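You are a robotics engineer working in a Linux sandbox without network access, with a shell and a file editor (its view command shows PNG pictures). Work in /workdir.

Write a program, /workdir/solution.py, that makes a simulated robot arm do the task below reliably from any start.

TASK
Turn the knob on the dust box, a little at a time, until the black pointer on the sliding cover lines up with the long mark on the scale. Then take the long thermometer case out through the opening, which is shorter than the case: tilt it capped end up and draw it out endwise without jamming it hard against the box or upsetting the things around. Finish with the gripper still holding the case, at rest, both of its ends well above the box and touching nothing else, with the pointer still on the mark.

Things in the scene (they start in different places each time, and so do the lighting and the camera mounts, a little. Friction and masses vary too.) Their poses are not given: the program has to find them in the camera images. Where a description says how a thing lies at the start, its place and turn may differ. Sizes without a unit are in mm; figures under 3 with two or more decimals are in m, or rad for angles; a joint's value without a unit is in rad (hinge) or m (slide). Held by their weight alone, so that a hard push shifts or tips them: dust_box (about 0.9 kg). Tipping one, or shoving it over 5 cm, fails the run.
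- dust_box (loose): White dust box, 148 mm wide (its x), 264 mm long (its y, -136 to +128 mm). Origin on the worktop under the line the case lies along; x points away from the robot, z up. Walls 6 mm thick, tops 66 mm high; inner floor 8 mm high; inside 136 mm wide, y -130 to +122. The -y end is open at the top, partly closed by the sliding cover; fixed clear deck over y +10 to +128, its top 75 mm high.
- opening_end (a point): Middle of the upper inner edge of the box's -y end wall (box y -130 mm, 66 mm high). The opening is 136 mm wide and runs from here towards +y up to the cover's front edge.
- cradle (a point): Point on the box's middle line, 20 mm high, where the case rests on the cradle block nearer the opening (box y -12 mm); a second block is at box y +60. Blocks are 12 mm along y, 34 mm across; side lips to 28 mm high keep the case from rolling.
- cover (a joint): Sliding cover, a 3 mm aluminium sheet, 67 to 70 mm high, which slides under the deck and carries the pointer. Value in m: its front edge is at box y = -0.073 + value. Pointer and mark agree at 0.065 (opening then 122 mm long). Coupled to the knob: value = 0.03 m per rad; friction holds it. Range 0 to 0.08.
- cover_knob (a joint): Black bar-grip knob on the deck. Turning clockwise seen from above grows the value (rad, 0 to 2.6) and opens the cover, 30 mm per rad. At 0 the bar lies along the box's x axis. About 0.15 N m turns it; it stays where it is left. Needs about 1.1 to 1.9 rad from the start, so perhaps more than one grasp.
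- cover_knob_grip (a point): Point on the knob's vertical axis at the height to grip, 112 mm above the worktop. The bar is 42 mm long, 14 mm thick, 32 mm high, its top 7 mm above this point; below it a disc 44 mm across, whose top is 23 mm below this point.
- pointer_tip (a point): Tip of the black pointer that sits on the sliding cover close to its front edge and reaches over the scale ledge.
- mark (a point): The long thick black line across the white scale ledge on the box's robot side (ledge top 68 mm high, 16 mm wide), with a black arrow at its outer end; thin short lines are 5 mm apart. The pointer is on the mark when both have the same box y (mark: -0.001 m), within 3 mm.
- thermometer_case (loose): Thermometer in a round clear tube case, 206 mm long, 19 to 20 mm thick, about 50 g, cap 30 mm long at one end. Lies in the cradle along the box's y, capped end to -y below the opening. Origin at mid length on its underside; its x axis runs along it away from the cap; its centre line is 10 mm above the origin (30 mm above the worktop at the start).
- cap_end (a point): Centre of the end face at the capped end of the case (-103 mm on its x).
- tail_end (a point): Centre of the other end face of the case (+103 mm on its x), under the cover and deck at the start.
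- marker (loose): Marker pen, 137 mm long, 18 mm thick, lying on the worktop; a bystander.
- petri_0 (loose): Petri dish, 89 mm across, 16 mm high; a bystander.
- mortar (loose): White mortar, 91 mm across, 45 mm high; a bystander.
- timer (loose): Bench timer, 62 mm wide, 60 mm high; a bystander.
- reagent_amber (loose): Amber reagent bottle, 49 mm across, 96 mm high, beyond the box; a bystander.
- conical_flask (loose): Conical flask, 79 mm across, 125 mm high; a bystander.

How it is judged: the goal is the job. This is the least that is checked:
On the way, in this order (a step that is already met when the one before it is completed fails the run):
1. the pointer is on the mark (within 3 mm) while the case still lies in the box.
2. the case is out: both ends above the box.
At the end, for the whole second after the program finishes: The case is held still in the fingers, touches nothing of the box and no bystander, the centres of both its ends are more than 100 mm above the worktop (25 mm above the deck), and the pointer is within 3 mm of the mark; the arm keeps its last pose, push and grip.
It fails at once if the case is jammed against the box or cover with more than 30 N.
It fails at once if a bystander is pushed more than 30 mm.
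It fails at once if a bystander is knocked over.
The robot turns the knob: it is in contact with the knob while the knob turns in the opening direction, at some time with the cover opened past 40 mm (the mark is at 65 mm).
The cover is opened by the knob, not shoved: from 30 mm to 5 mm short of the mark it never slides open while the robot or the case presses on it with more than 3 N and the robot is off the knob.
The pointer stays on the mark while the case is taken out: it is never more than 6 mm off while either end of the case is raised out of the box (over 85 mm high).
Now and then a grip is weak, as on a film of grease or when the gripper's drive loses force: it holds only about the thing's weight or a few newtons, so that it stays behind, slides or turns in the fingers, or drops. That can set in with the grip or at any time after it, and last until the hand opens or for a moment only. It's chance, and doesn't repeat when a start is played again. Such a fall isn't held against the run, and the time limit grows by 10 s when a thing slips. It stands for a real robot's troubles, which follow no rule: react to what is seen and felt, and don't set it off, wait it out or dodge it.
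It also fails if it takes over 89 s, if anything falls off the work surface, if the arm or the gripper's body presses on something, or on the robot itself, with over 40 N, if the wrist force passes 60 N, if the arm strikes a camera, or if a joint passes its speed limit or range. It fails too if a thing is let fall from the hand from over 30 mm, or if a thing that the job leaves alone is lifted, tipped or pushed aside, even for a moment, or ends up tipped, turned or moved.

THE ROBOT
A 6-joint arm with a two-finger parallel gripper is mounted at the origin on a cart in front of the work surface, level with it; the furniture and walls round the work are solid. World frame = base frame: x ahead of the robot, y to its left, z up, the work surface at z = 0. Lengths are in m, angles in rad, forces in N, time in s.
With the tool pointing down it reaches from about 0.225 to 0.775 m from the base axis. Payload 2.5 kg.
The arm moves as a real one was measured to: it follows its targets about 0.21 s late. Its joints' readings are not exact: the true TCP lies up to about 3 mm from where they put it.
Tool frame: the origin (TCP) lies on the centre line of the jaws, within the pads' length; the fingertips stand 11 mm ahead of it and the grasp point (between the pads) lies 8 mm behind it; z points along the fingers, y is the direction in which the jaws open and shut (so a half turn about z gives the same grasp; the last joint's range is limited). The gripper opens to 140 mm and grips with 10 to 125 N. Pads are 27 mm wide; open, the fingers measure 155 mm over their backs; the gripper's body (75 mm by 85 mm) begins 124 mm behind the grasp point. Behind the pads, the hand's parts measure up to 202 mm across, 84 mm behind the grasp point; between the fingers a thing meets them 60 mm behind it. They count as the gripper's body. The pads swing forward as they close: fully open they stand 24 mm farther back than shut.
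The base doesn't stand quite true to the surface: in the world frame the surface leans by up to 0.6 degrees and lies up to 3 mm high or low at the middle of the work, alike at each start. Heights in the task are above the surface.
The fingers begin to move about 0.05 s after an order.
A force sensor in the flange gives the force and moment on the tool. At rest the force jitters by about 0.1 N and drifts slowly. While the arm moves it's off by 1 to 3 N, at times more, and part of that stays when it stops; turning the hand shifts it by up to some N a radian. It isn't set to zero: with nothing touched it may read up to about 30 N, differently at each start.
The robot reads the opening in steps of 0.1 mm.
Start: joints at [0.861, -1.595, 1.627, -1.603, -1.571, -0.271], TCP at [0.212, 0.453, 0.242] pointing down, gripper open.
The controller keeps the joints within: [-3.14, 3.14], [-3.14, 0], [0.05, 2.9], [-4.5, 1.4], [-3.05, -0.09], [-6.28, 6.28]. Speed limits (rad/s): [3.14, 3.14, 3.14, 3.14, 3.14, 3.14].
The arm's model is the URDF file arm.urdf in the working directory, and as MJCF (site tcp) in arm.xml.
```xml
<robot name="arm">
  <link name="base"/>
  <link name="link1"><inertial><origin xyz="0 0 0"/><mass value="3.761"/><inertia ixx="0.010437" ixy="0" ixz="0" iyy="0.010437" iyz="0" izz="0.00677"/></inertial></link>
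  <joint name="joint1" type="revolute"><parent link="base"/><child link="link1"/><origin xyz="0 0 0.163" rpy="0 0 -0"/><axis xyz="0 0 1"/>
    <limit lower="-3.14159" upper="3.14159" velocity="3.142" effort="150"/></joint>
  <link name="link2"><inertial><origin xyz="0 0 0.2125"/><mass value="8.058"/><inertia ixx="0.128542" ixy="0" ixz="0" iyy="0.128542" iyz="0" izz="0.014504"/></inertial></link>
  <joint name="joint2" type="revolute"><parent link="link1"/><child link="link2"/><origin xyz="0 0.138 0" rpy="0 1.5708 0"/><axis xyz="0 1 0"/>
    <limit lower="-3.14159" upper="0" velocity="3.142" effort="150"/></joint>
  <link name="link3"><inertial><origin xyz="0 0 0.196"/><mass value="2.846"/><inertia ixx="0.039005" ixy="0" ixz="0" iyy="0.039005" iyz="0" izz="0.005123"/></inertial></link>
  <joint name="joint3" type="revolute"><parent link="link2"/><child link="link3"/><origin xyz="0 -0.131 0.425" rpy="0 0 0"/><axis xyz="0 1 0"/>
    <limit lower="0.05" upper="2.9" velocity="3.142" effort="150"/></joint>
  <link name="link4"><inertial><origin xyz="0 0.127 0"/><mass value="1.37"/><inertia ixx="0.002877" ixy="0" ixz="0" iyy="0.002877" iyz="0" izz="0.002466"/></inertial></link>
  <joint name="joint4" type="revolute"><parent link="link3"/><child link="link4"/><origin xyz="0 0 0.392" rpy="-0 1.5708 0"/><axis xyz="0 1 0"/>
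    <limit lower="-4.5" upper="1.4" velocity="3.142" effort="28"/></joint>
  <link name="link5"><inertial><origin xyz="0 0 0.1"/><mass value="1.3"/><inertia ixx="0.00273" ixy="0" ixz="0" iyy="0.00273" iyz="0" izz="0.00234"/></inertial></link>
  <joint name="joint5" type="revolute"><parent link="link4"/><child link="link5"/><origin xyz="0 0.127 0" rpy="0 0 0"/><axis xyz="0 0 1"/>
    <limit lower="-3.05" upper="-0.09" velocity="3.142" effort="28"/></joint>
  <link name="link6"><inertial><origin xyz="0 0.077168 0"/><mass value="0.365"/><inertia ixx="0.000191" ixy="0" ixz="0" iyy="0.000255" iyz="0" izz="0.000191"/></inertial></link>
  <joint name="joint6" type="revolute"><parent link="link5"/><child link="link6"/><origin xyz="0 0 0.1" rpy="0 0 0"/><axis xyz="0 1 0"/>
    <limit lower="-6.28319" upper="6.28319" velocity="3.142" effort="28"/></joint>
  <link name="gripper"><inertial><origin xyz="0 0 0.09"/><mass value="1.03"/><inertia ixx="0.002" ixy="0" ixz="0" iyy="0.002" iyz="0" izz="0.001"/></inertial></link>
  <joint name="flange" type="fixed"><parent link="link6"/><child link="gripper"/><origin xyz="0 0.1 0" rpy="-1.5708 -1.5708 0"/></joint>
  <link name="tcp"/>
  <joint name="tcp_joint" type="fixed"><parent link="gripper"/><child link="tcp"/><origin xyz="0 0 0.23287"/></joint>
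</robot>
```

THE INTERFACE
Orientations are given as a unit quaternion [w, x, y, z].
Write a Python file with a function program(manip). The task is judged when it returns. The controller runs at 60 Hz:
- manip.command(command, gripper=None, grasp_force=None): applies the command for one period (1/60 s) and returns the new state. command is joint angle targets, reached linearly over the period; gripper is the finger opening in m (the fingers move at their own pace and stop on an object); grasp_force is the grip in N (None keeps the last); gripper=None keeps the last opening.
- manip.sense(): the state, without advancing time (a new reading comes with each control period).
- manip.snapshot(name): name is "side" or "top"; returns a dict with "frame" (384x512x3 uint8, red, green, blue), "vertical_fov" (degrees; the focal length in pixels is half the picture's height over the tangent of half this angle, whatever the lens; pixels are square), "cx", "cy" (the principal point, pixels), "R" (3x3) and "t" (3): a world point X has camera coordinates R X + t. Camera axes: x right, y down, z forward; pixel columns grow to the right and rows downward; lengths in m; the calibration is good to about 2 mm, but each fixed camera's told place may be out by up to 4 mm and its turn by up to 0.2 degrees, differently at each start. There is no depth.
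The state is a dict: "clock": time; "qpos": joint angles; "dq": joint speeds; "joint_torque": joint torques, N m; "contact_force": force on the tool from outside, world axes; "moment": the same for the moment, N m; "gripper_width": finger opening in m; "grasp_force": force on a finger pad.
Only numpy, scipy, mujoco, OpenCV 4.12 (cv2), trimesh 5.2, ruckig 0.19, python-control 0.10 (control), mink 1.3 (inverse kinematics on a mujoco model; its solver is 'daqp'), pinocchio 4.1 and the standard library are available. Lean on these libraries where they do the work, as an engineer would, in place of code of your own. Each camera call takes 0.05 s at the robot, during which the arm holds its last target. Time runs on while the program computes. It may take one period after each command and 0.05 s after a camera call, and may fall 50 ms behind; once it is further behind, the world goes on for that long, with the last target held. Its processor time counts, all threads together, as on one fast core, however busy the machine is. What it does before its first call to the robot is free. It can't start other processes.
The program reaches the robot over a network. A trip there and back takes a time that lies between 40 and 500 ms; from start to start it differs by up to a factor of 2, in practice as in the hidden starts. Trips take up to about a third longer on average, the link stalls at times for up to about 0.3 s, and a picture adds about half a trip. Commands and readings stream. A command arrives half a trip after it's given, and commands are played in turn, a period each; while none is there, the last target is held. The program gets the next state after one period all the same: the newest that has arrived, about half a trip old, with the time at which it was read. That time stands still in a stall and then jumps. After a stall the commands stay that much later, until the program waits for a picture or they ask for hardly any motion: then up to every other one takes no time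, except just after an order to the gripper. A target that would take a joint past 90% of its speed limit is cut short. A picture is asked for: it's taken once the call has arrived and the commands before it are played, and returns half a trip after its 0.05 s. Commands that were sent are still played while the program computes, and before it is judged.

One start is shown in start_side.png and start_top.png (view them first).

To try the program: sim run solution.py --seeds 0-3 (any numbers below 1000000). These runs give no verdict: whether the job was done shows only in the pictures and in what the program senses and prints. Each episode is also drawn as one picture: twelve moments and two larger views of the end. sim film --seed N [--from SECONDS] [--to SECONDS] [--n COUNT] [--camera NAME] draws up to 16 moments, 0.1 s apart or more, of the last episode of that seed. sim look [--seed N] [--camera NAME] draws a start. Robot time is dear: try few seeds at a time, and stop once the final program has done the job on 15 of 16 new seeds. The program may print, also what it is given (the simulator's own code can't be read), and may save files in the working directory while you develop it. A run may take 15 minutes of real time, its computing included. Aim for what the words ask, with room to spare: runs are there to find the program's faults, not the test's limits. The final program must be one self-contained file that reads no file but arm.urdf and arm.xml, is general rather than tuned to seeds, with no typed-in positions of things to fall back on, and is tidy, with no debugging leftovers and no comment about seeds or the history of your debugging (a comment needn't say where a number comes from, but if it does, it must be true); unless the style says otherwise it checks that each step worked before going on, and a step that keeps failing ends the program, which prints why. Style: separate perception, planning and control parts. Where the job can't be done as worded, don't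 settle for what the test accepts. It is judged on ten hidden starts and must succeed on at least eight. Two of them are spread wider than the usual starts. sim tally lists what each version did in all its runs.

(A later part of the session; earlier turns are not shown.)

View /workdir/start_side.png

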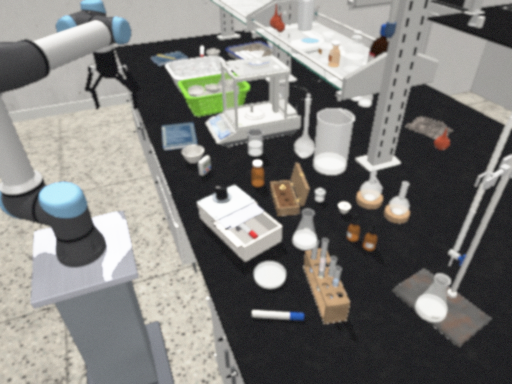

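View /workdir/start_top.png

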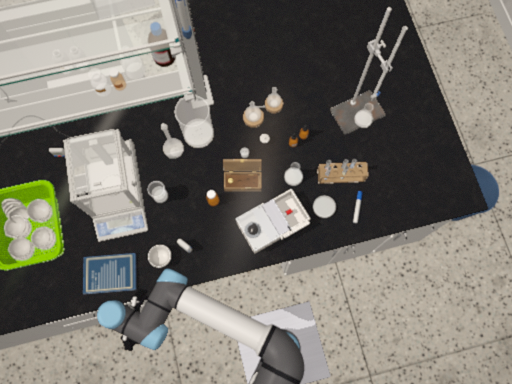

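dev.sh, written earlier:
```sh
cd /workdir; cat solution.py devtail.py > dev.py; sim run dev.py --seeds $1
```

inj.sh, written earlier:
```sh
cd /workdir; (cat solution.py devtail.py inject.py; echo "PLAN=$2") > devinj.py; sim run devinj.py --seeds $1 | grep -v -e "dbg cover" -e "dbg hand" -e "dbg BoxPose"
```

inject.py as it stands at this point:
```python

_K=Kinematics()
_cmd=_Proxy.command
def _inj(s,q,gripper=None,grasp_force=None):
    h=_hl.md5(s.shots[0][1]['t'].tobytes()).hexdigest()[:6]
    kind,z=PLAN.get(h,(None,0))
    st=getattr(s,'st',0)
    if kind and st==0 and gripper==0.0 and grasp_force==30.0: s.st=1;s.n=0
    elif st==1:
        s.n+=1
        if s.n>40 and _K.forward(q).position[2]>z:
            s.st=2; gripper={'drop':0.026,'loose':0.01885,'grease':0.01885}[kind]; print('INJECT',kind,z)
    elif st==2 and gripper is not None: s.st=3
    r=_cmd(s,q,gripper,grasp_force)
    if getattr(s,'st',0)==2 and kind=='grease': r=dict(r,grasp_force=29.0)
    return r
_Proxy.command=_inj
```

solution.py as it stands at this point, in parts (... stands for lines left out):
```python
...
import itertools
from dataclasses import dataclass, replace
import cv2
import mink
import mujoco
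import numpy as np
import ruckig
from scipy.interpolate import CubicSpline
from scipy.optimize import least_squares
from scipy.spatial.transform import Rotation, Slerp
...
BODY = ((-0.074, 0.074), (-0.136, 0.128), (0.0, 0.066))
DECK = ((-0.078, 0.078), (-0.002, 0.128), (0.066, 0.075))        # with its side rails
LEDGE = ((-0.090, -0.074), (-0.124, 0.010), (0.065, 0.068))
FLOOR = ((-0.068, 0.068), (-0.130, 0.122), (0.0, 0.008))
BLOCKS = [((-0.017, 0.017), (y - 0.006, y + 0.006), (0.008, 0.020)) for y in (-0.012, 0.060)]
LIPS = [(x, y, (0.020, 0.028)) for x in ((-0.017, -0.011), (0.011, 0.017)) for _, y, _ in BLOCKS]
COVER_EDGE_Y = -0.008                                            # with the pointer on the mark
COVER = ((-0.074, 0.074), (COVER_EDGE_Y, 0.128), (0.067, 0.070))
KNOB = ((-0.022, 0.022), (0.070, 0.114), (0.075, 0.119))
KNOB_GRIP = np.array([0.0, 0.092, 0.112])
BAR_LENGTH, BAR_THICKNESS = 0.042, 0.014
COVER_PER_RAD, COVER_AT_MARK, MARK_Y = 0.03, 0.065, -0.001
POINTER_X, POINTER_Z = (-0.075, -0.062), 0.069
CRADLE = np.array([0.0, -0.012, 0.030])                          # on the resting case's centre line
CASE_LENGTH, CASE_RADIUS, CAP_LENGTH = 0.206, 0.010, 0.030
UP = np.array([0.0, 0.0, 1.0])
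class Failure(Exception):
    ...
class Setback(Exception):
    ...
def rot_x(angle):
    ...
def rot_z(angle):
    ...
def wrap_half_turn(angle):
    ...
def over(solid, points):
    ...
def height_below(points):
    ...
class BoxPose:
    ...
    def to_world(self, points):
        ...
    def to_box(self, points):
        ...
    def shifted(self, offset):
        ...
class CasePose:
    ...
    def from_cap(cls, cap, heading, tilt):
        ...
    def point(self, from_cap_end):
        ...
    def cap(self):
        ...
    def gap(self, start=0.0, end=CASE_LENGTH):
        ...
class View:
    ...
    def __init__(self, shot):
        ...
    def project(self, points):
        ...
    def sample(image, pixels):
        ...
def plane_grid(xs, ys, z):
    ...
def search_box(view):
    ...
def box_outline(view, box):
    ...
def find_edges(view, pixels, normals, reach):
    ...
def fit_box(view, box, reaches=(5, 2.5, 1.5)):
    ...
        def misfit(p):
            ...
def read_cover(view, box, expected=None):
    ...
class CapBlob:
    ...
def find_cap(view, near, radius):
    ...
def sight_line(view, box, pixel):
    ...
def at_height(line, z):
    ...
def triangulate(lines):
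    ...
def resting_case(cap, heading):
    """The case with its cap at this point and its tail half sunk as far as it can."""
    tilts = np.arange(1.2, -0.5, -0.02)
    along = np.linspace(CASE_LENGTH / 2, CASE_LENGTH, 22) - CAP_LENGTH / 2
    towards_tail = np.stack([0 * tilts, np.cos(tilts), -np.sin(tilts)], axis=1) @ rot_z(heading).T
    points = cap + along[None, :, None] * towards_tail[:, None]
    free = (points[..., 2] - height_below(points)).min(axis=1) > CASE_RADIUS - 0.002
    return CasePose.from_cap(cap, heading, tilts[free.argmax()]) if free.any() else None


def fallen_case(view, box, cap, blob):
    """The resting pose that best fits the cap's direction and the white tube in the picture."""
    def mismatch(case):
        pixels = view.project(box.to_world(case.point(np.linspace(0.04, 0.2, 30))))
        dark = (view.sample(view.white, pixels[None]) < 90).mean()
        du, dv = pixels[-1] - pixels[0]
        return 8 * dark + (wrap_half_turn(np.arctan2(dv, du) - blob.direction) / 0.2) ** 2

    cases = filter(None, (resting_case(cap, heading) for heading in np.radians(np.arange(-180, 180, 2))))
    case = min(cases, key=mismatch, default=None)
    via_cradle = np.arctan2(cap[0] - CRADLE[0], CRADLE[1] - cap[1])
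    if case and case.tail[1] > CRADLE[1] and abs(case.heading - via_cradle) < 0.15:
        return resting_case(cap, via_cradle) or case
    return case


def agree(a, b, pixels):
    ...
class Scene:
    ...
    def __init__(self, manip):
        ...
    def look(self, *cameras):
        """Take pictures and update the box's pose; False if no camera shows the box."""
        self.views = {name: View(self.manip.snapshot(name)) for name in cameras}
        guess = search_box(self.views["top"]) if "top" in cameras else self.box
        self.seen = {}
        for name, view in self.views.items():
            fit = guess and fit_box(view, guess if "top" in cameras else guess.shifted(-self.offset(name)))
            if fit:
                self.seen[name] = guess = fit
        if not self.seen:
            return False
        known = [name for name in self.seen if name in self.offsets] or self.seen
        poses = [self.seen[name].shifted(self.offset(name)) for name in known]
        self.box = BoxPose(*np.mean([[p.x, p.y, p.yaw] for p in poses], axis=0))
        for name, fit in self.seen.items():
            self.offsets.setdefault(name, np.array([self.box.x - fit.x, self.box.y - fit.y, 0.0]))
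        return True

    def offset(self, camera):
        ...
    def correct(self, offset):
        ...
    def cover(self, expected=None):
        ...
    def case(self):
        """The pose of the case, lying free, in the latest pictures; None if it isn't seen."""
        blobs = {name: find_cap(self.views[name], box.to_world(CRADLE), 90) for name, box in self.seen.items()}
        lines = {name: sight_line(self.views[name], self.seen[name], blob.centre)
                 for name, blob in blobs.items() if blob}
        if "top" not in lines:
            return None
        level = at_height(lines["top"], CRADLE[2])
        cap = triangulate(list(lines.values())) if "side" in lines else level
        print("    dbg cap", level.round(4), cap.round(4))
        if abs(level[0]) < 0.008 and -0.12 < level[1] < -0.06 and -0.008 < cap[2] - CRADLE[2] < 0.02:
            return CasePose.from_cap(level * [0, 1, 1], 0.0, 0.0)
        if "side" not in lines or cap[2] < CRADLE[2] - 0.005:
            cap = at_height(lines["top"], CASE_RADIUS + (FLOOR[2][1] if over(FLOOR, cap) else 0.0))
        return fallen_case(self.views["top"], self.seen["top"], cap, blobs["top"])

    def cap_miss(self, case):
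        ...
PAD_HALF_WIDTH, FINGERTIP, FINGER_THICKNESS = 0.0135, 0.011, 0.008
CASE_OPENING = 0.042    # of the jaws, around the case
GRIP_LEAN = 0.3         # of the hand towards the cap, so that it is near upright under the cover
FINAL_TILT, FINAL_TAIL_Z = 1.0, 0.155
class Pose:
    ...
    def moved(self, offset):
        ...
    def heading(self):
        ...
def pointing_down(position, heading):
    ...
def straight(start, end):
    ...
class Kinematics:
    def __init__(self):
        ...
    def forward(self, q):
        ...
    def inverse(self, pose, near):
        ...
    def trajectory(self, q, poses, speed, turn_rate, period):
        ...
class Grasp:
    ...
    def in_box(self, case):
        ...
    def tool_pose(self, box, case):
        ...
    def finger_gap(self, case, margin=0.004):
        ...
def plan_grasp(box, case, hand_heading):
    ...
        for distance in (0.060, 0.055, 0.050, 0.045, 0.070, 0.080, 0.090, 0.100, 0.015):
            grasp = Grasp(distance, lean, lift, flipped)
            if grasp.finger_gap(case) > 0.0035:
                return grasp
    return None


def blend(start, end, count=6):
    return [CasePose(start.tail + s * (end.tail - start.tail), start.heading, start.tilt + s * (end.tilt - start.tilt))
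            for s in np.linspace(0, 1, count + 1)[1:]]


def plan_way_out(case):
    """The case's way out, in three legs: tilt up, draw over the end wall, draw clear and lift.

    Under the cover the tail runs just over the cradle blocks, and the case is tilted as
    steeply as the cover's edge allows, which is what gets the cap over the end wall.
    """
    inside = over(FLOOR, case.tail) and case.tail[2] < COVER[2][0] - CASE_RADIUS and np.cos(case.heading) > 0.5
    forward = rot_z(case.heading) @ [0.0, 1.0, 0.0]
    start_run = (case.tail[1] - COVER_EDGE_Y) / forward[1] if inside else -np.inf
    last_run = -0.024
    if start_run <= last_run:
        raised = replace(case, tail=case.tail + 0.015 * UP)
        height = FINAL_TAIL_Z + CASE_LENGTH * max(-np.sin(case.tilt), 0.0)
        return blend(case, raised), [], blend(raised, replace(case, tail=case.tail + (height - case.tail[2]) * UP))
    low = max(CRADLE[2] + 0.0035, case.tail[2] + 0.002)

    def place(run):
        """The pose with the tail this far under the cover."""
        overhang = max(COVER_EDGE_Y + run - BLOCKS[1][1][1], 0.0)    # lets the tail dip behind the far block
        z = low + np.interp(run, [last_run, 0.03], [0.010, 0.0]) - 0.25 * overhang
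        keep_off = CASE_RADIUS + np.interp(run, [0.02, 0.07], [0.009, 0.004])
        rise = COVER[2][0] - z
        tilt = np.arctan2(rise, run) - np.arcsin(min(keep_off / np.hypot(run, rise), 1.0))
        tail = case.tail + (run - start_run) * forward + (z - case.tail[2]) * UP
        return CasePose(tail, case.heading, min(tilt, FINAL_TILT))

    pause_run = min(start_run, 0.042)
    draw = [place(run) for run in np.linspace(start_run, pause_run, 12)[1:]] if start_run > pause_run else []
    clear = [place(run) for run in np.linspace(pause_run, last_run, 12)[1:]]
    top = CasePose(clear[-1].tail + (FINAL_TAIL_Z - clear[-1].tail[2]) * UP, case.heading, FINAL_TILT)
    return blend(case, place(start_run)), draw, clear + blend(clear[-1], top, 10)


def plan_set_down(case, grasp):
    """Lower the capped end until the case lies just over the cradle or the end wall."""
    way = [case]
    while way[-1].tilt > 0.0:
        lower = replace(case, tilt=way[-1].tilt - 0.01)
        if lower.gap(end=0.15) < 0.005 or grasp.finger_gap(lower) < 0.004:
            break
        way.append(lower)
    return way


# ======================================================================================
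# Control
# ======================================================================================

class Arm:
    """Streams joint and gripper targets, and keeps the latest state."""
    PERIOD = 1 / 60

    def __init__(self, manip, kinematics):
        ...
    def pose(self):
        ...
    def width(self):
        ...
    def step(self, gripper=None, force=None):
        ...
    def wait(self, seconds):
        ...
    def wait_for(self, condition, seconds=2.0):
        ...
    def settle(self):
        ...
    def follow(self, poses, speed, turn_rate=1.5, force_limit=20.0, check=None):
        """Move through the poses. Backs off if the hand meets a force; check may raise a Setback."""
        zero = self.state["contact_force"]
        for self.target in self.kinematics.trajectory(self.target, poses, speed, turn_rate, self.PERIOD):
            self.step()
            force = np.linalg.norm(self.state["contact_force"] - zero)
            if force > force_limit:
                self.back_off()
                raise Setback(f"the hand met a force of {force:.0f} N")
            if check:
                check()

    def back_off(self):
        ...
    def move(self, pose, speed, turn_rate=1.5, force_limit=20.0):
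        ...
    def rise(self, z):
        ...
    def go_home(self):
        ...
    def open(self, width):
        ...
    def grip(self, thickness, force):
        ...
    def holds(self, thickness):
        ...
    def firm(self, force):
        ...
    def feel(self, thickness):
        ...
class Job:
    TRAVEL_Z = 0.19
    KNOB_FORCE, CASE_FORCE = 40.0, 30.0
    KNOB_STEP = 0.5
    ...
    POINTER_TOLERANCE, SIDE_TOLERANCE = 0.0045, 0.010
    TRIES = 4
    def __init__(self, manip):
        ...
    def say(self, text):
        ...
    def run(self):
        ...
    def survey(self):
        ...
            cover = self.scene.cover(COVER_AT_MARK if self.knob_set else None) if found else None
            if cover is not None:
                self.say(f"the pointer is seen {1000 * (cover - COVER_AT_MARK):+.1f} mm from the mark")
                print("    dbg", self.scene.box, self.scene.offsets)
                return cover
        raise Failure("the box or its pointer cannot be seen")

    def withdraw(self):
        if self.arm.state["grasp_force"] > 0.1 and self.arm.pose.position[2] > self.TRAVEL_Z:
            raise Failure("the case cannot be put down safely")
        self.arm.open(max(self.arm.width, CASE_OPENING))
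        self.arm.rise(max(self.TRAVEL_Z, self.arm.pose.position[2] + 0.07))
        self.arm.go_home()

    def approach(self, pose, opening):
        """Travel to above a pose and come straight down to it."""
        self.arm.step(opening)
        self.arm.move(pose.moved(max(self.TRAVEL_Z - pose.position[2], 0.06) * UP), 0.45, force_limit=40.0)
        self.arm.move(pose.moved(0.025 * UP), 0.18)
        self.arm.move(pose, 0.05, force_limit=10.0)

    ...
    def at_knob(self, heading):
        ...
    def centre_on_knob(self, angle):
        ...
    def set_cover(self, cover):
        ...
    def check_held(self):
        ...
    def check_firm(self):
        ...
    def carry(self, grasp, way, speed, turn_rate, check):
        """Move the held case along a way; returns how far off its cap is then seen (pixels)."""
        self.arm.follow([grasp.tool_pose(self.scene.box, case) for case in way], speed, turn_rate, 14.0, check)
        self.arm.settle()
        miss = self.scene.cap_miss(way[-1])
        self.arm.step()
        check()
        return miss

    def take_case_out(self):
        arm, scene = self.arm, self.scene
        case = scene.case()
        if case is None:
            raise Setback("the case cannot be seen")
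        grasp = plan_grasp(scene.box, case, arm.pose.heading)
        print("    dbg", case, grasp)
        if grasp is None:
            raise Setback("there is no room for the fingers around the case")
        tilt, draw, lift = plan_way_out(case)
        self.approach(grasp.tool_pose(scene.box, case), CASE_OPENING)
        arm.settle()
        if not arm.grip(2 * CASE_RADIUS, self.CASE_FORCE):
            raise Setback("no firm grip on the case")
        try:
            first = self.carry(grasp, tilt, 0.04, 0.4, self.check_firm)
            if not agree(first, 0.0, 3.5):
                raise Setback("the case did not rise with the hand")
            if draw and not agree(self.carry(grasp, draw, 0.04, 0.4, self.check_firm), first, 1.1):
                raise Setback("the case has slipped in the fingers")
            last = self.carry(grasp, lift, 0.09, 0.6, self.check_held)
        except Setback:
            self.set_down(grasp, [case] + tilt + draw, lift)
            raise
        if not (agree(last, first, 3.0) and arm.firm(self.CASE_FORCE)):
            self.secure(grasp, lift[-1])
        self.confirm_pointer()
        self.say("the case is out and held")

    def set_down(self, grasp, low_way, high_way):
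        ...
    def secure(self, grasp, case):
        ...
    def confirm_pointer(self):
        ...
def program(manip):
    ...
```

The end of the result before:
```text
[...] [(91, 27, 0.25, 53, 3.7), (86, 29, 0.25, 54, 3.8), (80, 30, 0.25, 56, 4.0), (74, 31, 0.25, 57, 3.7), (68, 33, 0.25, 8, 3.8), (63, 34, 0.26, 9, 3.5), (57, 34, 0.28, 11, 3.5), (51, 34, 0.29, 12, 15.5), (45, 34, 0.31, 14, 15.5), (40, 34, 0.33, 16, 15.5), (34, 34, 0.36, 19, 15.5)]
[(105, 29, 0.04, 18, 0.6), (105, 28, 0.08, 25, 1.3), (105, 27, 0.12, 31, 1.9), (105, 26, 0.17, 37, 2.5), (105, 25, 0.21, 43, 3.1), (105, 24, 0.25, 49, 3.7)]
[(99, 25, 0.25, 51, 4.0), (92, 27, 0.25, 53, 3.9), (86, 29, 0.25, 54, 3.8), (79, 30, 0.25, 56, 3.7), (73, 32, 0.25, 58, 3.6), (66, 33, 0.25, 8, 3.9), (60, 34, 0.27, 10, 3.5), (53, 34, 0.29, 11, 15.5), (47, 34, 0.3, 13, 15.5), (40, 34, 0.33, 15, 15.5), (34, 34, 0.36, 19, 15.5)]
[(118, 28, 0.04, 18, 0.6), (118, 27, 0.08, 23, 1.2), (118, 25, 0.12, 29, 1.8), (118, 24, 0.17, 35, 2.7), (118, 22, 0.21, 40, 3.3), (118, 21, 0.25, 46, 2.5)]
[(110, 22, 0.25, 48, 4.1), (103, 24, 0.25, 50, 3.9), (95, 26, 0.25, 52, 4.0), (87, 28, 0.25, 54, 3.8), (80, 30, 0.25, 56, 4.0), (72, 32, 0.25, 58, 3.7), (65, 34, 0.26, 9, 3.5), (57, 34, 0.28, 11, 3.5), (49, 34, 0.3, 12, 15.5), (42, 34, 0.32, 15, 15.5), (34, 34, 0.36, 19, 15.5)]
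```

```bash
cd /workdir; sh dev.sh 20-27 > out1.txt; grep -v -e "dbg cover" -e "dbg hand" -e "dbg BoxPose" -e CasePose -e drawn out1.txt
```

```text
seed 20: ran (42.62 s, 0.06 s of it while the program computed)
  peaks (forces smoothed over 0.04 s; joint_speed as a share of its limit): {'wrist_N': 5.53, 'joint_speed': 0.47}
  printed:
      0.0 s  the pointer is seen -39.6 mm from the mark
        dbg feel -3.14 0.0062
        dbg feel 2.68 0.0055
     20.8 s  the knob is set, -0.0 mm from the mark by the hand's angle
     24.1 s  the pointer is seen +0.6 mm from the mark
        dbg cap [ 0.0002 -0.0943  0.03  ] [-0.0032 -0.093   0.0408]
        dbg miss [-0.07 -0.03]
        dbg miss [-0.01 -0.08]
        dbg miss [ 0.51 -1.03]
     41.1 s  the case is out and held
    log 5a1a02
seed 21: ran (52.06 s, 0.08 s of it while the program computed)
  peaks (forces smoothed over 0.04 s; joint_speed as a share of its limit): {'wrist_N': 4.75, 'joint_speed': 0.47}
  printed:
      0.0 s  the pointer is seen -34.3 mm from the mark
        dbg feel -2.43 0.0016
        dbg feel 0.24 0.0005
     20.7 s  the knob is set, -0.0 mm from the mark by the hand's angle
     23.9 s  the pointer is seen -0.2 mm from the mark
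        dbg cap [-0.0033 -0.0798  0.03  ] [-0.0029 -0.0796  0.0332]
     31.4 s  taking the case out: the grip has lost its force
     34.7 s  the pointer is seen -0.2 mm from the mark
        dbg cap [-0.0005 -0.0806  0.03  ] [-0.0005 -0.0804  0.0339]
        dbg miss [0.07 0.37]
        dbg miss [0.17 0.4 ]
        dbg miss [ 0.7  -1.09]
     50.6 s  the case is out and held
    log aed18d
seed 22: ran (43.31 s, 0.17 s of it while the program computed)
  peaks (forces smoothed over 0.04 s; joint_speed as a share of its limit): {'wrist_N': 6.54, 'joint_speed': 0.47}
  printed:
      0.0 s  the pointer is seen -54.3 mm from the mark
        dbg feel -3.21 0.0017
        dbg feel 2.88 0.0033
     22.7 s  the knob is set, +0.0 mm from the mark by the hand's angle
     26.0 s  the pointer is seen +0.3 mm from the mark
        dbg cap [-0.0003 -0.0799  0.03  ] [-0.0011 -0.0797  0.0302]
        dbg miss [-0.38  0.27]
        dbg miss [-0.08  0.89]
        dbg miss [ 0.66 -1.34]
     41.9 s  the case is out and held
    log 72f27d
seed 23: ran (54.2 s, 0.06 s of it while the program computed)
  peaks (forces smoothed over 0.04 s; joint_speed as a share of its limit): {'wrist_N': 4.72, 'joint_speed': 0.47}
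  printed:
      0.0 s  the pointer is seen -44.2 mm from the mark
        dbg feel -1.78 0.0024
        dbg feel -2.59 0.0024
     21.5 s  the knob is set, -0.0 mm from the mark by the hand's angle
     24.6 s  the pointer is seen -0.2 mm from the mark
        dbg cap [-0.0022 -0.083   0.03  ] [-0.0021 -0.083   0.0372]
     33.3 s  taking the case out: the grip has lost its force
     36.5 s  the pointer is seen -0.3 mm from the mark
        dbg cap [-0.0031 -0.0828  0.03  ] [-0.0032 -0.0829  0.0373]
        dbg miss [-0.3   0.27]
        dbg miss [-0.23  0.29]
        dbg miss [0.12 0.49]
     52.7 s  the case is out and held
    log 01d2b8
seed 24: ran (42.52 s, 0.05 s of it while the program computed)
  peaks (forces smoothed over 0.04 s; joint_speed as a share of its limit): {'wrist_N': 5.15, 'joint_speed': 0.47}
  printed:
      0.0 s  the pointer is seen -40.7 mm from the mark
        dbg feel 0.87 0.0001
        dbg feel 1.86 0.0027
     21.3 s  the knob is set, +0.0 mm from the mark by the hand's angle
     24.6 s  the pointer is seen -0.0 mm from the mark
        dbg cap [-0.0025 -0.0862  0.03  ] [-0.0034 -0.0857  0.0346]
        dbg miss [-0.39  0.12]
        dbg miss [-0.24  0.1 ]
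        dbg miss [ 0.06 -1.09]
     41.0 s  the case is out and held
    log 97efde
seed 25: ran (41.48 s, 0.05 s of it while the program computed)
  peaks (forces smoothed over 0.04 s; joint_speed as a share of its limit): {'wrist_N': 3.68, 'joint_speed': 0.47}
  printed:
      0.0 s  the pointer is seen -54.7 mm from the mark
        dbg feel 1.39 0.0003
        dbg feel -2.39 0.0017
     21.8 s  the knob is set, -0.1 mm from the mark by the hand's angle
     24.8 s  the pointer is seen +0.1 mm from the mark
        dbg cap [ 0.0007 -0.0927  0.03  ] [-0.0011 -0.0919  0.0391]
        dbg miss [-0.19  0.17]
        dbg miss [-0.31  0.22]
        dbg miss [-0.48 -0.53]
     40.0 s  the case is out and held
    log 788839
seed 26: ran (39.97 s, 0.13 s of it while the program computed)
  peaks (forces smoothed over 0.04 s; joint_speed as a share of its limit): {'wrist_N': 3.05, 'joint_speed': 0.48}
  printed:
      0.0 s  the pointer is seen -44.7 mm from the mark
        dbg feel 1.61 0.0004
        dbg feel 1.95 0.0006
     20.3 s  the knob is set, -0.0 mm from the mark by the hand's angle
     23.0 s  the pointer is seen -0.3 mm from the mark
        dbg cap [-0.0022 -0.087   0.03  ] [-0.005  -0.0865  0.0372]
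        dbg miss [-0.57 -0.03]
        dbg miss [-0.44 -0.32]
        dbg miss [-0.4  -0.65]
     38.5 s  the case is out and held
    log 8e10ea
seed 27: ran (45.55 s, 0.1 s of it while the program computed)
  peaks (forces smoothed over 0.04 s; joint_speed as a share of its limit): {'wrist_N': 5.93, 'joint_speed': 0.47}
  printed:
      0.0 s  the pointer is seen -50.0 mm from the mark
        dbg feel -3.31 0.004
        dbg feel -3.12 0.0013
     23.9 s  the knob is set, +0.0 mm from the mark by the hand's angle
     27.0 s  the pointer is seen +0.6 mm from the mark
        dbg cap [-0.0029 -0.0829  0.03  ] [-0.0038 -0.0829  0.0355]
        dbg miss [-0.07  0.57]
        dbg miss [-0.28  0.55]
        dbg miss [ 0.49 -0.76]
     44.0 s  the case is out and held
    log 09a27a
8 run
```

```bash
cd /workdir; python - <<'E'
import pickle,glob,numpy as np,solution as S
k=S.Kinematics()
for fn in sorted(glob.glob('data/r_*')):
    st,sh=pickle.load(open(fn,'rb'))
    F=np.array([s['contact_force'] for _,_,s in st]);T=np.array([k.forward(s['qpos']).rotation.T@s['contact_force'] for _,_,s in st])
    base=T[0].copy();hp=[]
    for x in T: hp.append(np.linalg.norm(x-base));base+=(x-base)/60
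    t=np.array([s['clock'] for _,_,s in st]);g=np.array([s['grasp_force'] for _,_,s in st])
    print(fn,F[0].round(0),'world',np.ptp(F,axis=0).round(0),'tool',np.ptp(T,axis=0).round(0),'hp',round(max(hp),1),round(t[np.argmax(hp)],1))
import itertools
q0=np.array([0.861,-1.595,1.627,-1.603,-1.571,-0.271]);Q=[]
for x,y,a in itertools.product((.38,.5,.65),(-.25,.05,.35),(-.7,0,.7)):
    b=S.BoxPose(x,y,a);c=S.CasePose(np.array([0,.105,.03]),0.,0.);h=k.forward(q0);g=S.plan_grasp(b,c,h.heading)
    try:
        p=g.tool_pose(b,c);T=k.trajectory(q0,S.straight(h,p.moved(.16*S.UP)),.45,1.5,1/60)
        T=k.trajectory(T[-1],[g.tool_pose(b,w) for w in [c]+sum(S.plan_way_out(c),[])],.1,.6,1/60);Q.append(T)
        k.trajectory(q0,S.straight(h,S.pointing_down(b.to_world(S.KNOB_GRIP),h.heading)),.45,1.5,1/60)
    except S.Failure as e: print(x,y,a,e)
Q=np.vstack(Q);print(Q.min(0).round(2),Q.max(0).round(2))
E
```

```text
data/r_01d2b8.pkl [-11.   7.  -1.] world [13. 14. 11.] tool [30. 15. 10.] hp 16.2 9.4
data/r_09a27a.pkl [-2. -1.  3.] world [ 9. 10.  9.] tool [14.  9.  9.] hp 8.5 24.6
data/r_59f6fb.pkl [ -0.  -3. -12.] world [7. 8. 9.] tool [17. 10.  9.] hp 7.9 22.4
data/r_5a1a02.pkl [ 9. -2.  2.] world [13. 12. 11.] tool [18. 20. 14.] hp 12.0 8.8
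data/r_72f27d.pkl [ -4.  -9. -16.] world [9. 8. 9.] tool [21. 14. 10.] hp 8.6 39.4
data/r_788839.pkl [ 1. -7.  0.] world [7. 9. 7.] tool [ 8. 16. 11.] hp 6.4 9.4
data/r_8e10ea.pkl [ 5. -3. -4.] world [7. 8. 7.] tool [9. 8. 8.] hp 5.3 8.8
data/r_97efde.pkl [-1. -2.  4.] world [ 8.  9. 10.] tool [ 7. 11. 10.] hp 8.7 22.1
data/r_99f51f.pkl [  5.   8. -14.] world [18. 26.  8.] tool [11. 11.  6.] hp 5.8 25.2
data/r_a41959.pkl [ 1. -8. -4.] world [ 9. 15.  9.] tool [13. 10.  8.] hp 5.7 24.3
data/r_aed18d.pkl [-6.  5. -1.] world [ 8. 10.  9.] tool [13.  9.  9.] hp 8.2 9.2
data/r_b912bd.pkl [4. 0. 0.] world [8. 8. 8.] tool [9. 8. 9.] hp 5.0 19.7
data/r_c4b921.pkl [-10.  -1.  -3.] world [10.  9.  9.] tool [12. 10.  9.] hp 5.9 9.4
0.65 0.35 -0.7 the arm cannot reach [0.59  0.279 0.163]
[-1.45 -2.14  0.31 -2.89 -2.27 -3.15] [ 0.72 -0.46  2.64 -0.72 -0.9  -0.24]
```

```bash
cd /workdir; python - <<'E'
s=open('solution.py').read()
def R(a,b):
    global s
    assert s.count(a)==1,a
    s=s.replace(a,b)
R("    PERIOD = 1 / 60\n","    PERIOD = 1 / 60\n    FORCE_SHIFT = 10.0      # N that the force reading may shift per radian that the hand turns\n")
R('''        zero = self.state["contact_force"]
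''','''        zero = self.state["contact_force"]
        force_limit += self.FORCE_SHIFT * Rotation.from_matrix(self.pose.rotation.T @ poses[-1].rotation).magnitude()
''')
R("force_limit=10.0)","force_limit=12.0)")
R("turn_rate, 14.0, check","turn_rate, 12.0, check")
R("0.45, force_limit=40.0)","0.45)")
R('''            if draw and not agree(self.carry(grasp, draw, 0.04, 0.4, self.check_firm), first, 1.1):
                raise Setback("the case has slipped in the fingers")
''','''            if draw:
                # If the case turns in the fingers, its tail sinks and its cap rises in the picture.
                second = self.carry(grasp, draw, 0.04, 0.4, self.check_firm)
                if not agree(second, first, 1.4) or first[1] - second[1] > 0.65:
                    raise Setback("the case has slipped in the fingers")
''')
open('solution.py','w').write(s)
s=open('inject.py').read()
s=s.replace("gripper==0.0 and grasp_force==30.0","gripper==0.0 and grasp_force==(40.0 if kind=='knob' else 30.0)").replace("s.n>40","s.n>(150 if kind=='knob' else 40)").replace("'loose':0.01885,'grease':0.01885","'loose':0.01893,'grease':0.01893,'knob':0.018")
open('inject.py','w').write(s)
E
sh inj.sh 22-26 "{'72f27d':('grease',0.0),'01d2b8':('loose',0.10),'97efde':('drop',0.125),'788839':('knob',0.0),'8e10ea':('drop',0.05)}" | grep -v -e feel -e drawn
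```

```text
seed 22: ran (57.57 s, 0.13 s of it while the program computed)
  peaks (forces smoothed over 0.04 s; joint_speed as a share of its limit): {'wrist_N': 6.53, 'joint_speed': 0.47}
  printed:
      0.0 s  the pointer is seen -54.3 mm from the mark
     22.8 s  the knob is set, +0.0 mm from the mark by the hand's angle
     26.1 s  the pointer is seen +0.3 mm from the mark
        dbg cap [-0.0003 -0.0799  0.03  ] [-0.001  -0.0797  0.0302]
        dbg CasePose(tail=array([-0.        ,  0.11112976,  0.03      ]), heading=0.0, tilt=0.0) Grasp(from_cap_end=0.055, lean=0.3, lift=0.0, flipped=np.False_)
    INJECT grease 0.0
        dbg miss [-0.34 -0.18]
        dbg miss [-0.47 -1.12]
     38.8 s  taking the case out: the case has slipped in the fingers
     42.4 s  the pointer is seen +0.3 mm from the mark
        dbg cap [ 0.0098 -0.1529  0.03  ] [-0.0018 -0.1432  0.0781]
        dbg CasePose(tail=array([0.00068273, 0.03810781, 0.01804787]), heading=np.float64(-0.013624471286630772), tilt=np.float64(0.3199999999999992)) Grasp(from_cap_end=0.06, lean=0.3, lift=0.0, flipped=np.False_)
        dbg miss [-0.68 -0.23]
        dbg miss [-0.63 -0.3 ]
        dbg miss [ 0.19 -1.42]
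     56.1 s  the case is out and held
    log 72f27d
seed 23: ran (44.75 s, 0.05 s of it while the program computed)
  peaks (forces smoothed over 0.04 s; joint_speed as a share of its limit): {'wrist_N': 4.72, 'joint_speed': 0.47}
  printed:
      0.0 s  the pointer is seen -44.2 mm from the mark
     21.5 s  the knob is set, -0.0 mm from the mark by the hand's angle
     24.6 s  the pointer is seen -0.2 mm from the mark
        dbg cap [-0.0022 -0.083   0.03  ] [-0.0021 -0.083   0.0372]
        dbg CasePose(tail=array([-0.        ,  0.10803128,  0.03      ]), heading=0.0, tilt=0.0) Grasp(from_cap_end=0.055, lean=0.3, lift=0.0, flipped=np.False_)
        dbg miss [-0.27  0.29]
        dbg miss [-0.24  0.31]
    INJECT loose 0.1
        dbg miss [-0.34 -2.53]
     40.5 s  the case has shifted in the fingers: lifting it higher
        dbg miss [-0.25 -2.36]
        dbg miss [-0.24 -2.44]
     43.2 s  the case is out and held
    log 01d2b8
seed 24: ran (53.26 s, 0.12 s of it while the program computed)
  peaks (forces smoothed over 0.04 s; joint_speed as a share of its limit): {'wrist_N': 5.15, 'joint_speed': 0.47}
  printed:
      0.0 s  the pointer is seen -40.7 mm from the mark
     21.3 s  the knob is set, +0.0 mm from the mark by the hand's angle
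     24.6 s  the pointer is seen -0.0 mm from the mark
        dbg cap [-0.0025 -0.0862  0.03  ] [-0.0034 -0.0857  0.0346]
        dbg CasePose(tail=array([-0.        ,  0.10476353,  0.03      ]), heading=0.0, tilt=0.0) Grasp(from_cap_end=0.06, lean=0.3, lift=0.0, flipped=np.False_)
     31.6 s  taking the case out: the grip has lost its force
    INJECT drop 0.125
     35.1 s  the pointer is seen +0.0 mm from the mark
        dbg cap [-0.0021 -0.0864  0.03  ] [-0.0031 -0.0859  0.0348]
        dbg CasePose(tail=array([-0.        ,  0.10461316,  0.03      ]), heading=0.0, tilt=0.0) Grasp(from_cap_end=0.06, lean=0.3, lift=0.0, flipped=np.False_)
        dbg miss [-0.31  0.04]
        dbg miss [-0.22  0.06]
        dbg miss [ 0.13 -1.19]
     51.7 s  the case is out and held
    log 97efde
seed 25: ran (52.93 s, 0.15 s of it while the program computed)
  peaks (forces smoothed over 0.04 s; joint_speed as a share of its limit): {'wrist_N': 3.66, 'joint_speed': 0.47}
  printed:
      0.0 s  the pointer is seen -54.7 mm from the mark
    INJECT knob 0.0
     18.3 s  the grip on the knob is weak: gripping again
     23.2 s  the knob is set, -0.0 mm from the mark by the hand's angle
     26.2 s  the pointer is seen -1.0 mm from the mark
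        dbg cap [ 0.0006 -0.0926  0.03  ] [-0.0012 -0.0918  0.039 ]
        dbg CasePose(tail=array([0.        , 0.09839843, 0.03      ]), heading=0.0, tilt=0.0) Grasp(from_cap_end=0.06, lean=0.3, lift=0.0, flipped=np.False_)
     32.7 s  taking the case out: the grip has lost its force
     36.0 s  the pointer is seen -1.2 mm from the mark
        dbg cap [-0.0003 -0.0928  0.03  ] [-0.002  -0.0921  0.0386]
        dbg CasePose(tail=array([-0.        ,  0.09816484,  0.03      ]), heading=0.0, tilt=0.0) Grasp(from_cap_end=0.06, lean=0.3, lift=0.0, flipped=np.False_)
        dbg miss [-0.33  0.12]
        dbg miss [-0.37  0.24]
        dbg miss [-0.55 -0.59]
     51.4 s  the case is out and held
    log 788839
seed 26: ran (49.37 s, 0.06 s of it while the program computed)
  peaks (forces smoothed over 0.04 s; joint_speed as a share of its limit): {'wrist_N': 3.1, 'joint_speed': 0.54}
  printed:
      0.0 s  the pointer is seen -44.7 mm from the mark
     20.1 s  the knob is set, -0.0 mm from the mark by the hand's angle
     23.0 s  the pointer is seen -0.4 mm from the mark
        dbg cap [-0.0022 -0.087   0.03  ] [-0.005  -0.0865  0.0372]
        dbg CasePose(tail=array([-0.        ,  0.10396134,  0.03      ]), heading=0.0, tilt=0.0) Grasp(from_cap_end=0.06, lean=0.3, lift=0.0, flipped=np.False_)
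     29.3 s  taking the case out: the grip has lost its force
    INJECT drop 0.05
     32.5 s  the pointer is seen -0.4 mm from the mark
        dbg cap [-0.0019 -0.0869  0.03  ] [-0.0047 -0.0864  0.037 ]
        dbg CasePose(tail=array([-0.        ,  0.10405445,  0.03      ]), heading=0.0, tilt=0.0) Grasp(from_cap_end=0.06, lean=0.3, lift=0.0, flipped=np.False_)
        dbg miss [-0.55 -0.02]
        dbg miss [-0.34 -0.37]
        dbg miss [-0.36 -0.71]
     47.9 s  the case is out and held
    log 8e10ea
5 run
```

```bash
cd /workdir; python - <<'E'
import pickle,glob,numpy as np
for h in '97efde 788839 8e10ea aed18d 01d2b8'.split():
    st,sh=pickle.load(open(f'data/r_{h}.pkl','rb'))
    print(h);last=None
    for q,g,s in st:
        v=(round(s['grasp_force']/3),round(s['gripper_width']*2000))
        if s['clock']>26 and s['gripper_width']<.0195 and v!=last: print('  ',s['clock'],g if g is None else round(g,4),round(s['gripper_width']*1000,1),round(s['grasp_force'],1))
        last=v
E
sim tally
```

```text
97efde
   31.0667 0.0 19.2 0.3
   31.0833 0.0 18.6 4.3
   31.1 0.0 18.1 11.2
   31.1167 0.0 17.7 17.8
   31.1333 0.0 16.9 30.5
   31.35 0.0 17.4 23.1
   31.3667 0.0 18.1 12.4
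   31.3833 0.0 18.5 6.7
   41.525 0.0 18.9 0.2
   41.5417 0.0 18.5 6.9
   41.575 0.0 18.0 13.8
   41.5917 0.0 17.6 20.1
   41.6083 0.0 16.9 30.0
788839
   32.2417 0.0 19.2 0.1
   32.2583 0.0 18.6 4.3
   32.275 0.0 18.1 11.2
   32.3 0.0 17.6 20.1
   32.3167 0.0 16.9 30.0
   32.5 0.0 17.4 23.1
   32.5167 0.0 18.1 12.4
   32.5333 0.0 18.5 6.2
   32.55 0.0 18.6 4.2
   32.5667 0.0 18.8 2.2
   32.6333 0.0 18.9 1.4
   42.2583 0.0 19.2 0.1
   42.275 0.0 18.6 4.3
   42.2833 0.0 18.5 6.9
   42.3 0.0 18.0 13.5
   42.3167 0.0 17.6 20.1
   42.325 0.0 16.9 30.5
8e10ea
   28.8167 0.0 19.2 0.2
   28.8333 0.0 18.6 4.3
   28.85 0.0 18.1 11.4
   28.8583 0.0 18.0 13.7
   28.875 0.0 17.6 20.4
   28.8917 0.0 17.0 30.0
   29.1 0.0 17.4 23.0
   29.1167 0.0 17.8 15.8
   29.1333 0.0 18.1 13.5
   38.4167 0.0 18.9 0.1
   38.4333 0.0 18.5 7.0
   38.45 0.0 18.0 13.7
   38.4667 0.0 17.6 20.4
   38.475 0.0 17.0 30.6
aed18d
   29.8833 0.0 19.2 0.1
   29.9 0.0 18.9 1.5
   29.9083 0.0 18.5 5.1
   29.925 0.0 18.1 11.4
   29.9417 0.0 17.7 18.0
   29.9667 0.0 17.0 29.9
   30.475 0.0 17.4 23.1
   30.4917 0.0 18.1 12.4
   30.5 0.0 18.4 9.6
   30.5167 0.0 18.5 6.4
   30.6 0.0 18.6 4.5
   31.0417 0.0 16.6 34.5
   31.325 0.0 16.6 34.5
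   31.6333 0.042 18.9 1.9
   40.8 0.0 18.5 6.9
   40.8167 0.0 18.0 13.6
   40.8333 0.0 17.6 20.2
   40.85 0.0 17.0 30.0
01d2b8
   30.6 0.0 19.0 1.1
   30.6167 0.0 18.5 7.0
   30.6333 0.0 18.0 13.8
   30.65 0.0 17.6 20.4
   30.6667 0.0 17.0 30.0
   36.9667 0.0189 18.6 5.2
   36.9833 0.0189 18.9 2.0
   37.0 0.0189 18.9 0.9
version 1, grab.py: 4 runs, on seeds 0-3; peak wrist force 0 N, highest fall 0 mm, largest shift of a thing to be left alone 0 mm
version 2, grab.py: 6 runs, on seeds 6-11; peak wrist force 0 N, highest fall 0 mm, largest shift of a thing to be left alone 0 mm
version 3, dev.py: 1 runs, on seeds 0; peak wrist force 5 N, highest fall 0 mm, largest shift of a thing to be left alone 0 mm
version 4, dev.py: 4 runs, on seeds 1-4; peak wrist force 5 N, highest fall 0 mm, largest shift of a thing to be left alone 0 mm
version 5, devinj.py: 4 runs, on seeds 1-4; peak wrist force 6 N, highest fall 64 mm, largest shift of a thing to be left alone 19 mm
version 6, dev.py: 8 runs, on seeds 20-27; peak wrist force 6 N, highest fall 1 mm, largest shift of a thing to be left alone 0 mm
version 7, devinj.py: 5 runs, on seeds 22-26; peak wrist force 6 N, highest fall 0 mm, largest shift of a thing to be left alone 0 mm
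The program as it stands hasn't run.
```

```bash
cd /workdir; python - <<'E'
s=open('solution.py').read()
def R(a,b):
    global s
    assert s.count(a)==1,a
    s=s.replace(a,b)
s=''.join(l for l in s.splitlines(True) if '"    dbg' not in l)
R('if self.arm.state["grasp_force"] > 0.1 and','if self.arm.holds(2 * CASE_RADIUS) and')
R("agree(first, 0.0, 3.5)","agree(first, np.zeros(2), 2.5)")
R("TRIES = 4","TRIES = 5")
R("and its tail half sunk as far as it can.","and its tail as low as the box or worktop lets it lie; or None.")
R('''    def withdraw(self):
''','''    def withdraw(self):
        """Let go, and take the arm out of the cameras' way."""
''')
R('''    def take_case_out(self):
''','''    def take_case_out(self):
        """Grip the case near its cap and draw it out, checking after each leg that it sits as gripped."""
''')
R('''        guess = search_box(self.views["top"]) if "top" in cameras else self.box
        self.seen = {}
        for name, view in self.views.items():
            fit = guess and fit_box(view, guess if "top" in cameras else guess.shifted(-self.offset(name)))
''','''        guess = search_box(self.views["top"]) if "top" in cameras else self.box.shifted(-self.offset("side"))
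        self.seen = {}
        for name, view in self.views.items():
            fit = guess and fit_box(view, guess)
''')
R("def plan_way_out(case):",'def plan_way_out(case):')
R('''    Under the cover the tail runs just over the cradle blocks, and the case is tilted as
    steeply as the cover's edge allows, which is what gets the cap over the end wall.
''','''    Under the cover the tail runs just over the cradle blocks, and the case is tilted as
    steeply as the cover's edge allows, which is what gets the cap over the end wall.
    A case that lies clear of the cover is simply lifted.
''')
R('''    via_cradle = np''','''    # A tube that passes about over the near cradle block lies between its lips.
    via_cradle = np''')
R("        level = at_height(","        level = at_height(")
R("        if abs(level[0]) < 0.008","        # The end wall hides part of a cap in the cradle from the side, which makes it seem higher.\n        if abs(level[0]) < 0.008")
R('''def blend(start, end, count=6):
''','''def blend(start, end, count=6):
    """Poses of the case evenly spaced after start, up to end."""
''')
open('solution.py','w').write(s)
s=open('inject.py').read()
s=s.replace("        s.n+=1\n","        s.n+=1\n        if gripper is not None and gripper>.03: s.st=0;s.n=0\n").replace("s.st=2; gripper","s.st=2; s.n=0; gripper").replace("    r=_cmd(","    elif st==2 and kind=='drop':\n        s.n+=1\n        if s.n==18: gripper=0.0\n    r=_cmd(")
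open('inject.py','w').write(s)
E
python -m pyflakes solution.py 2>/dev/null; awk 'length>120' solution.py; sh inj.sh 24-27 "{'97efde':('drop',0.125),'788839':('drop',0.165),'8e10ea':('drop',0.05),'09a27a':('drop',0.097)}" | grep -v drawn; sim tally | tail -3
```

```text
seed 24: ran (57.16 s, 0.27 s of it while the program computed)
  peaks (forces smoothed over 0.04 s; joint_speed as a share of its limit): {'wrist_N': 5.56, 'joint_speed': 0.47}
  printed:
      0.0 s  the pointer is seen -40.7 mm from the mark
     21.4 s  the knob is set, -0.1 mm from the mark by the hand's angle
     24.6 s  the pointer is seen +0.1 mm from the mark
    INJECT drop 0.125
     37.7 s  taking the case out: the case has left the fingers
     40.9 s  the pointer is seen +0.0 mm from the mark
     55.6 s  the case is out and held
    log 97efde
seed 25: ran (68.72 s, 0.23 s of it while the program computed)
  peaks (forces smoothed over 0.04 s; joint_speed as a share of its limit): {'wrist_N': 3.68, 'joint_speed': 0.47}
  printed:
      0.0 s  the pointer is seen -54.7 mm from the mark
     21.8 s  the knob is set, -0.1 mm from the mark by the hand's angle
     24.8 s  the pointer is seen +0.1 mm from the mark
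     34.4 s  taking the case out: the grip has lost its force
     37.8 s  the pointer is seen +0.1 mm from the mark
    INJECT drop 0.165
     50.7 s  taking the case out: the case has left the fingers
     53.8 s  the pointer is seen -0.5 mm from the mark
     67.3 s  the case is out and held
    log 788839
seed 26: stopped at 31.47 s: the force at the wrist passed 60 N (31.47 s, 0.07 s of it while the program computed)
  peaks (forces smoothed over 0.04 s; joint_speed as a share of its limit): {'wrist_N': 60.77, 'joint_speed': 0.48}
  printed:
      0.0 s  the pointer is seen -44.7 mm from the mark
     20.3 s  the knob is set, -0.0 mm from the mark by the hand's angle
     23.0 s  the pointer is seen -0.3 mm from the mark
    INJECT drop 0.05
    log 8e10ea
seed 27: ran (68.6 s, 0.2 s of it while the program computed)
  peaks (forces smoothed over 0.04 s; joint_speed as a share of its limit): {'wrist_N': 5.86, 'joint_speed': 0.47}
  printed:
      0.0 s  the pointer is seen -50.0 mm from the mark
     23.8 s  the knob is set, -0.0 mm from the mark by the hand's angle
     26.9 s  the pointer is seen +0.3 mm from the mark
    INJECT drop 0.097
     40.1 s  taking the case out: the case has left the fingers
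     43.0 s  the pointer is seen +0.2 mm from the mark
     49.6 s  taking the case out: the grip has lost its force
     52.8 s  the pointer is seen +0.1 mm from the mark
     67.0 s  the case is out and held
    log 09a27a
4 run
version 7, devinj.py: 5 runs, on seeds 22-26; peak wrist force 6 N, highest fall 0 mm, largest shift of a thing to be left alone 0 mm
version 8, devinj.py: 4 runs, on seeds 24-27; peak wrist force 61 N, highest fall 18 mm, largest shift of a thing to be left alone 0 mm
The program as it stands hasn't run.
```

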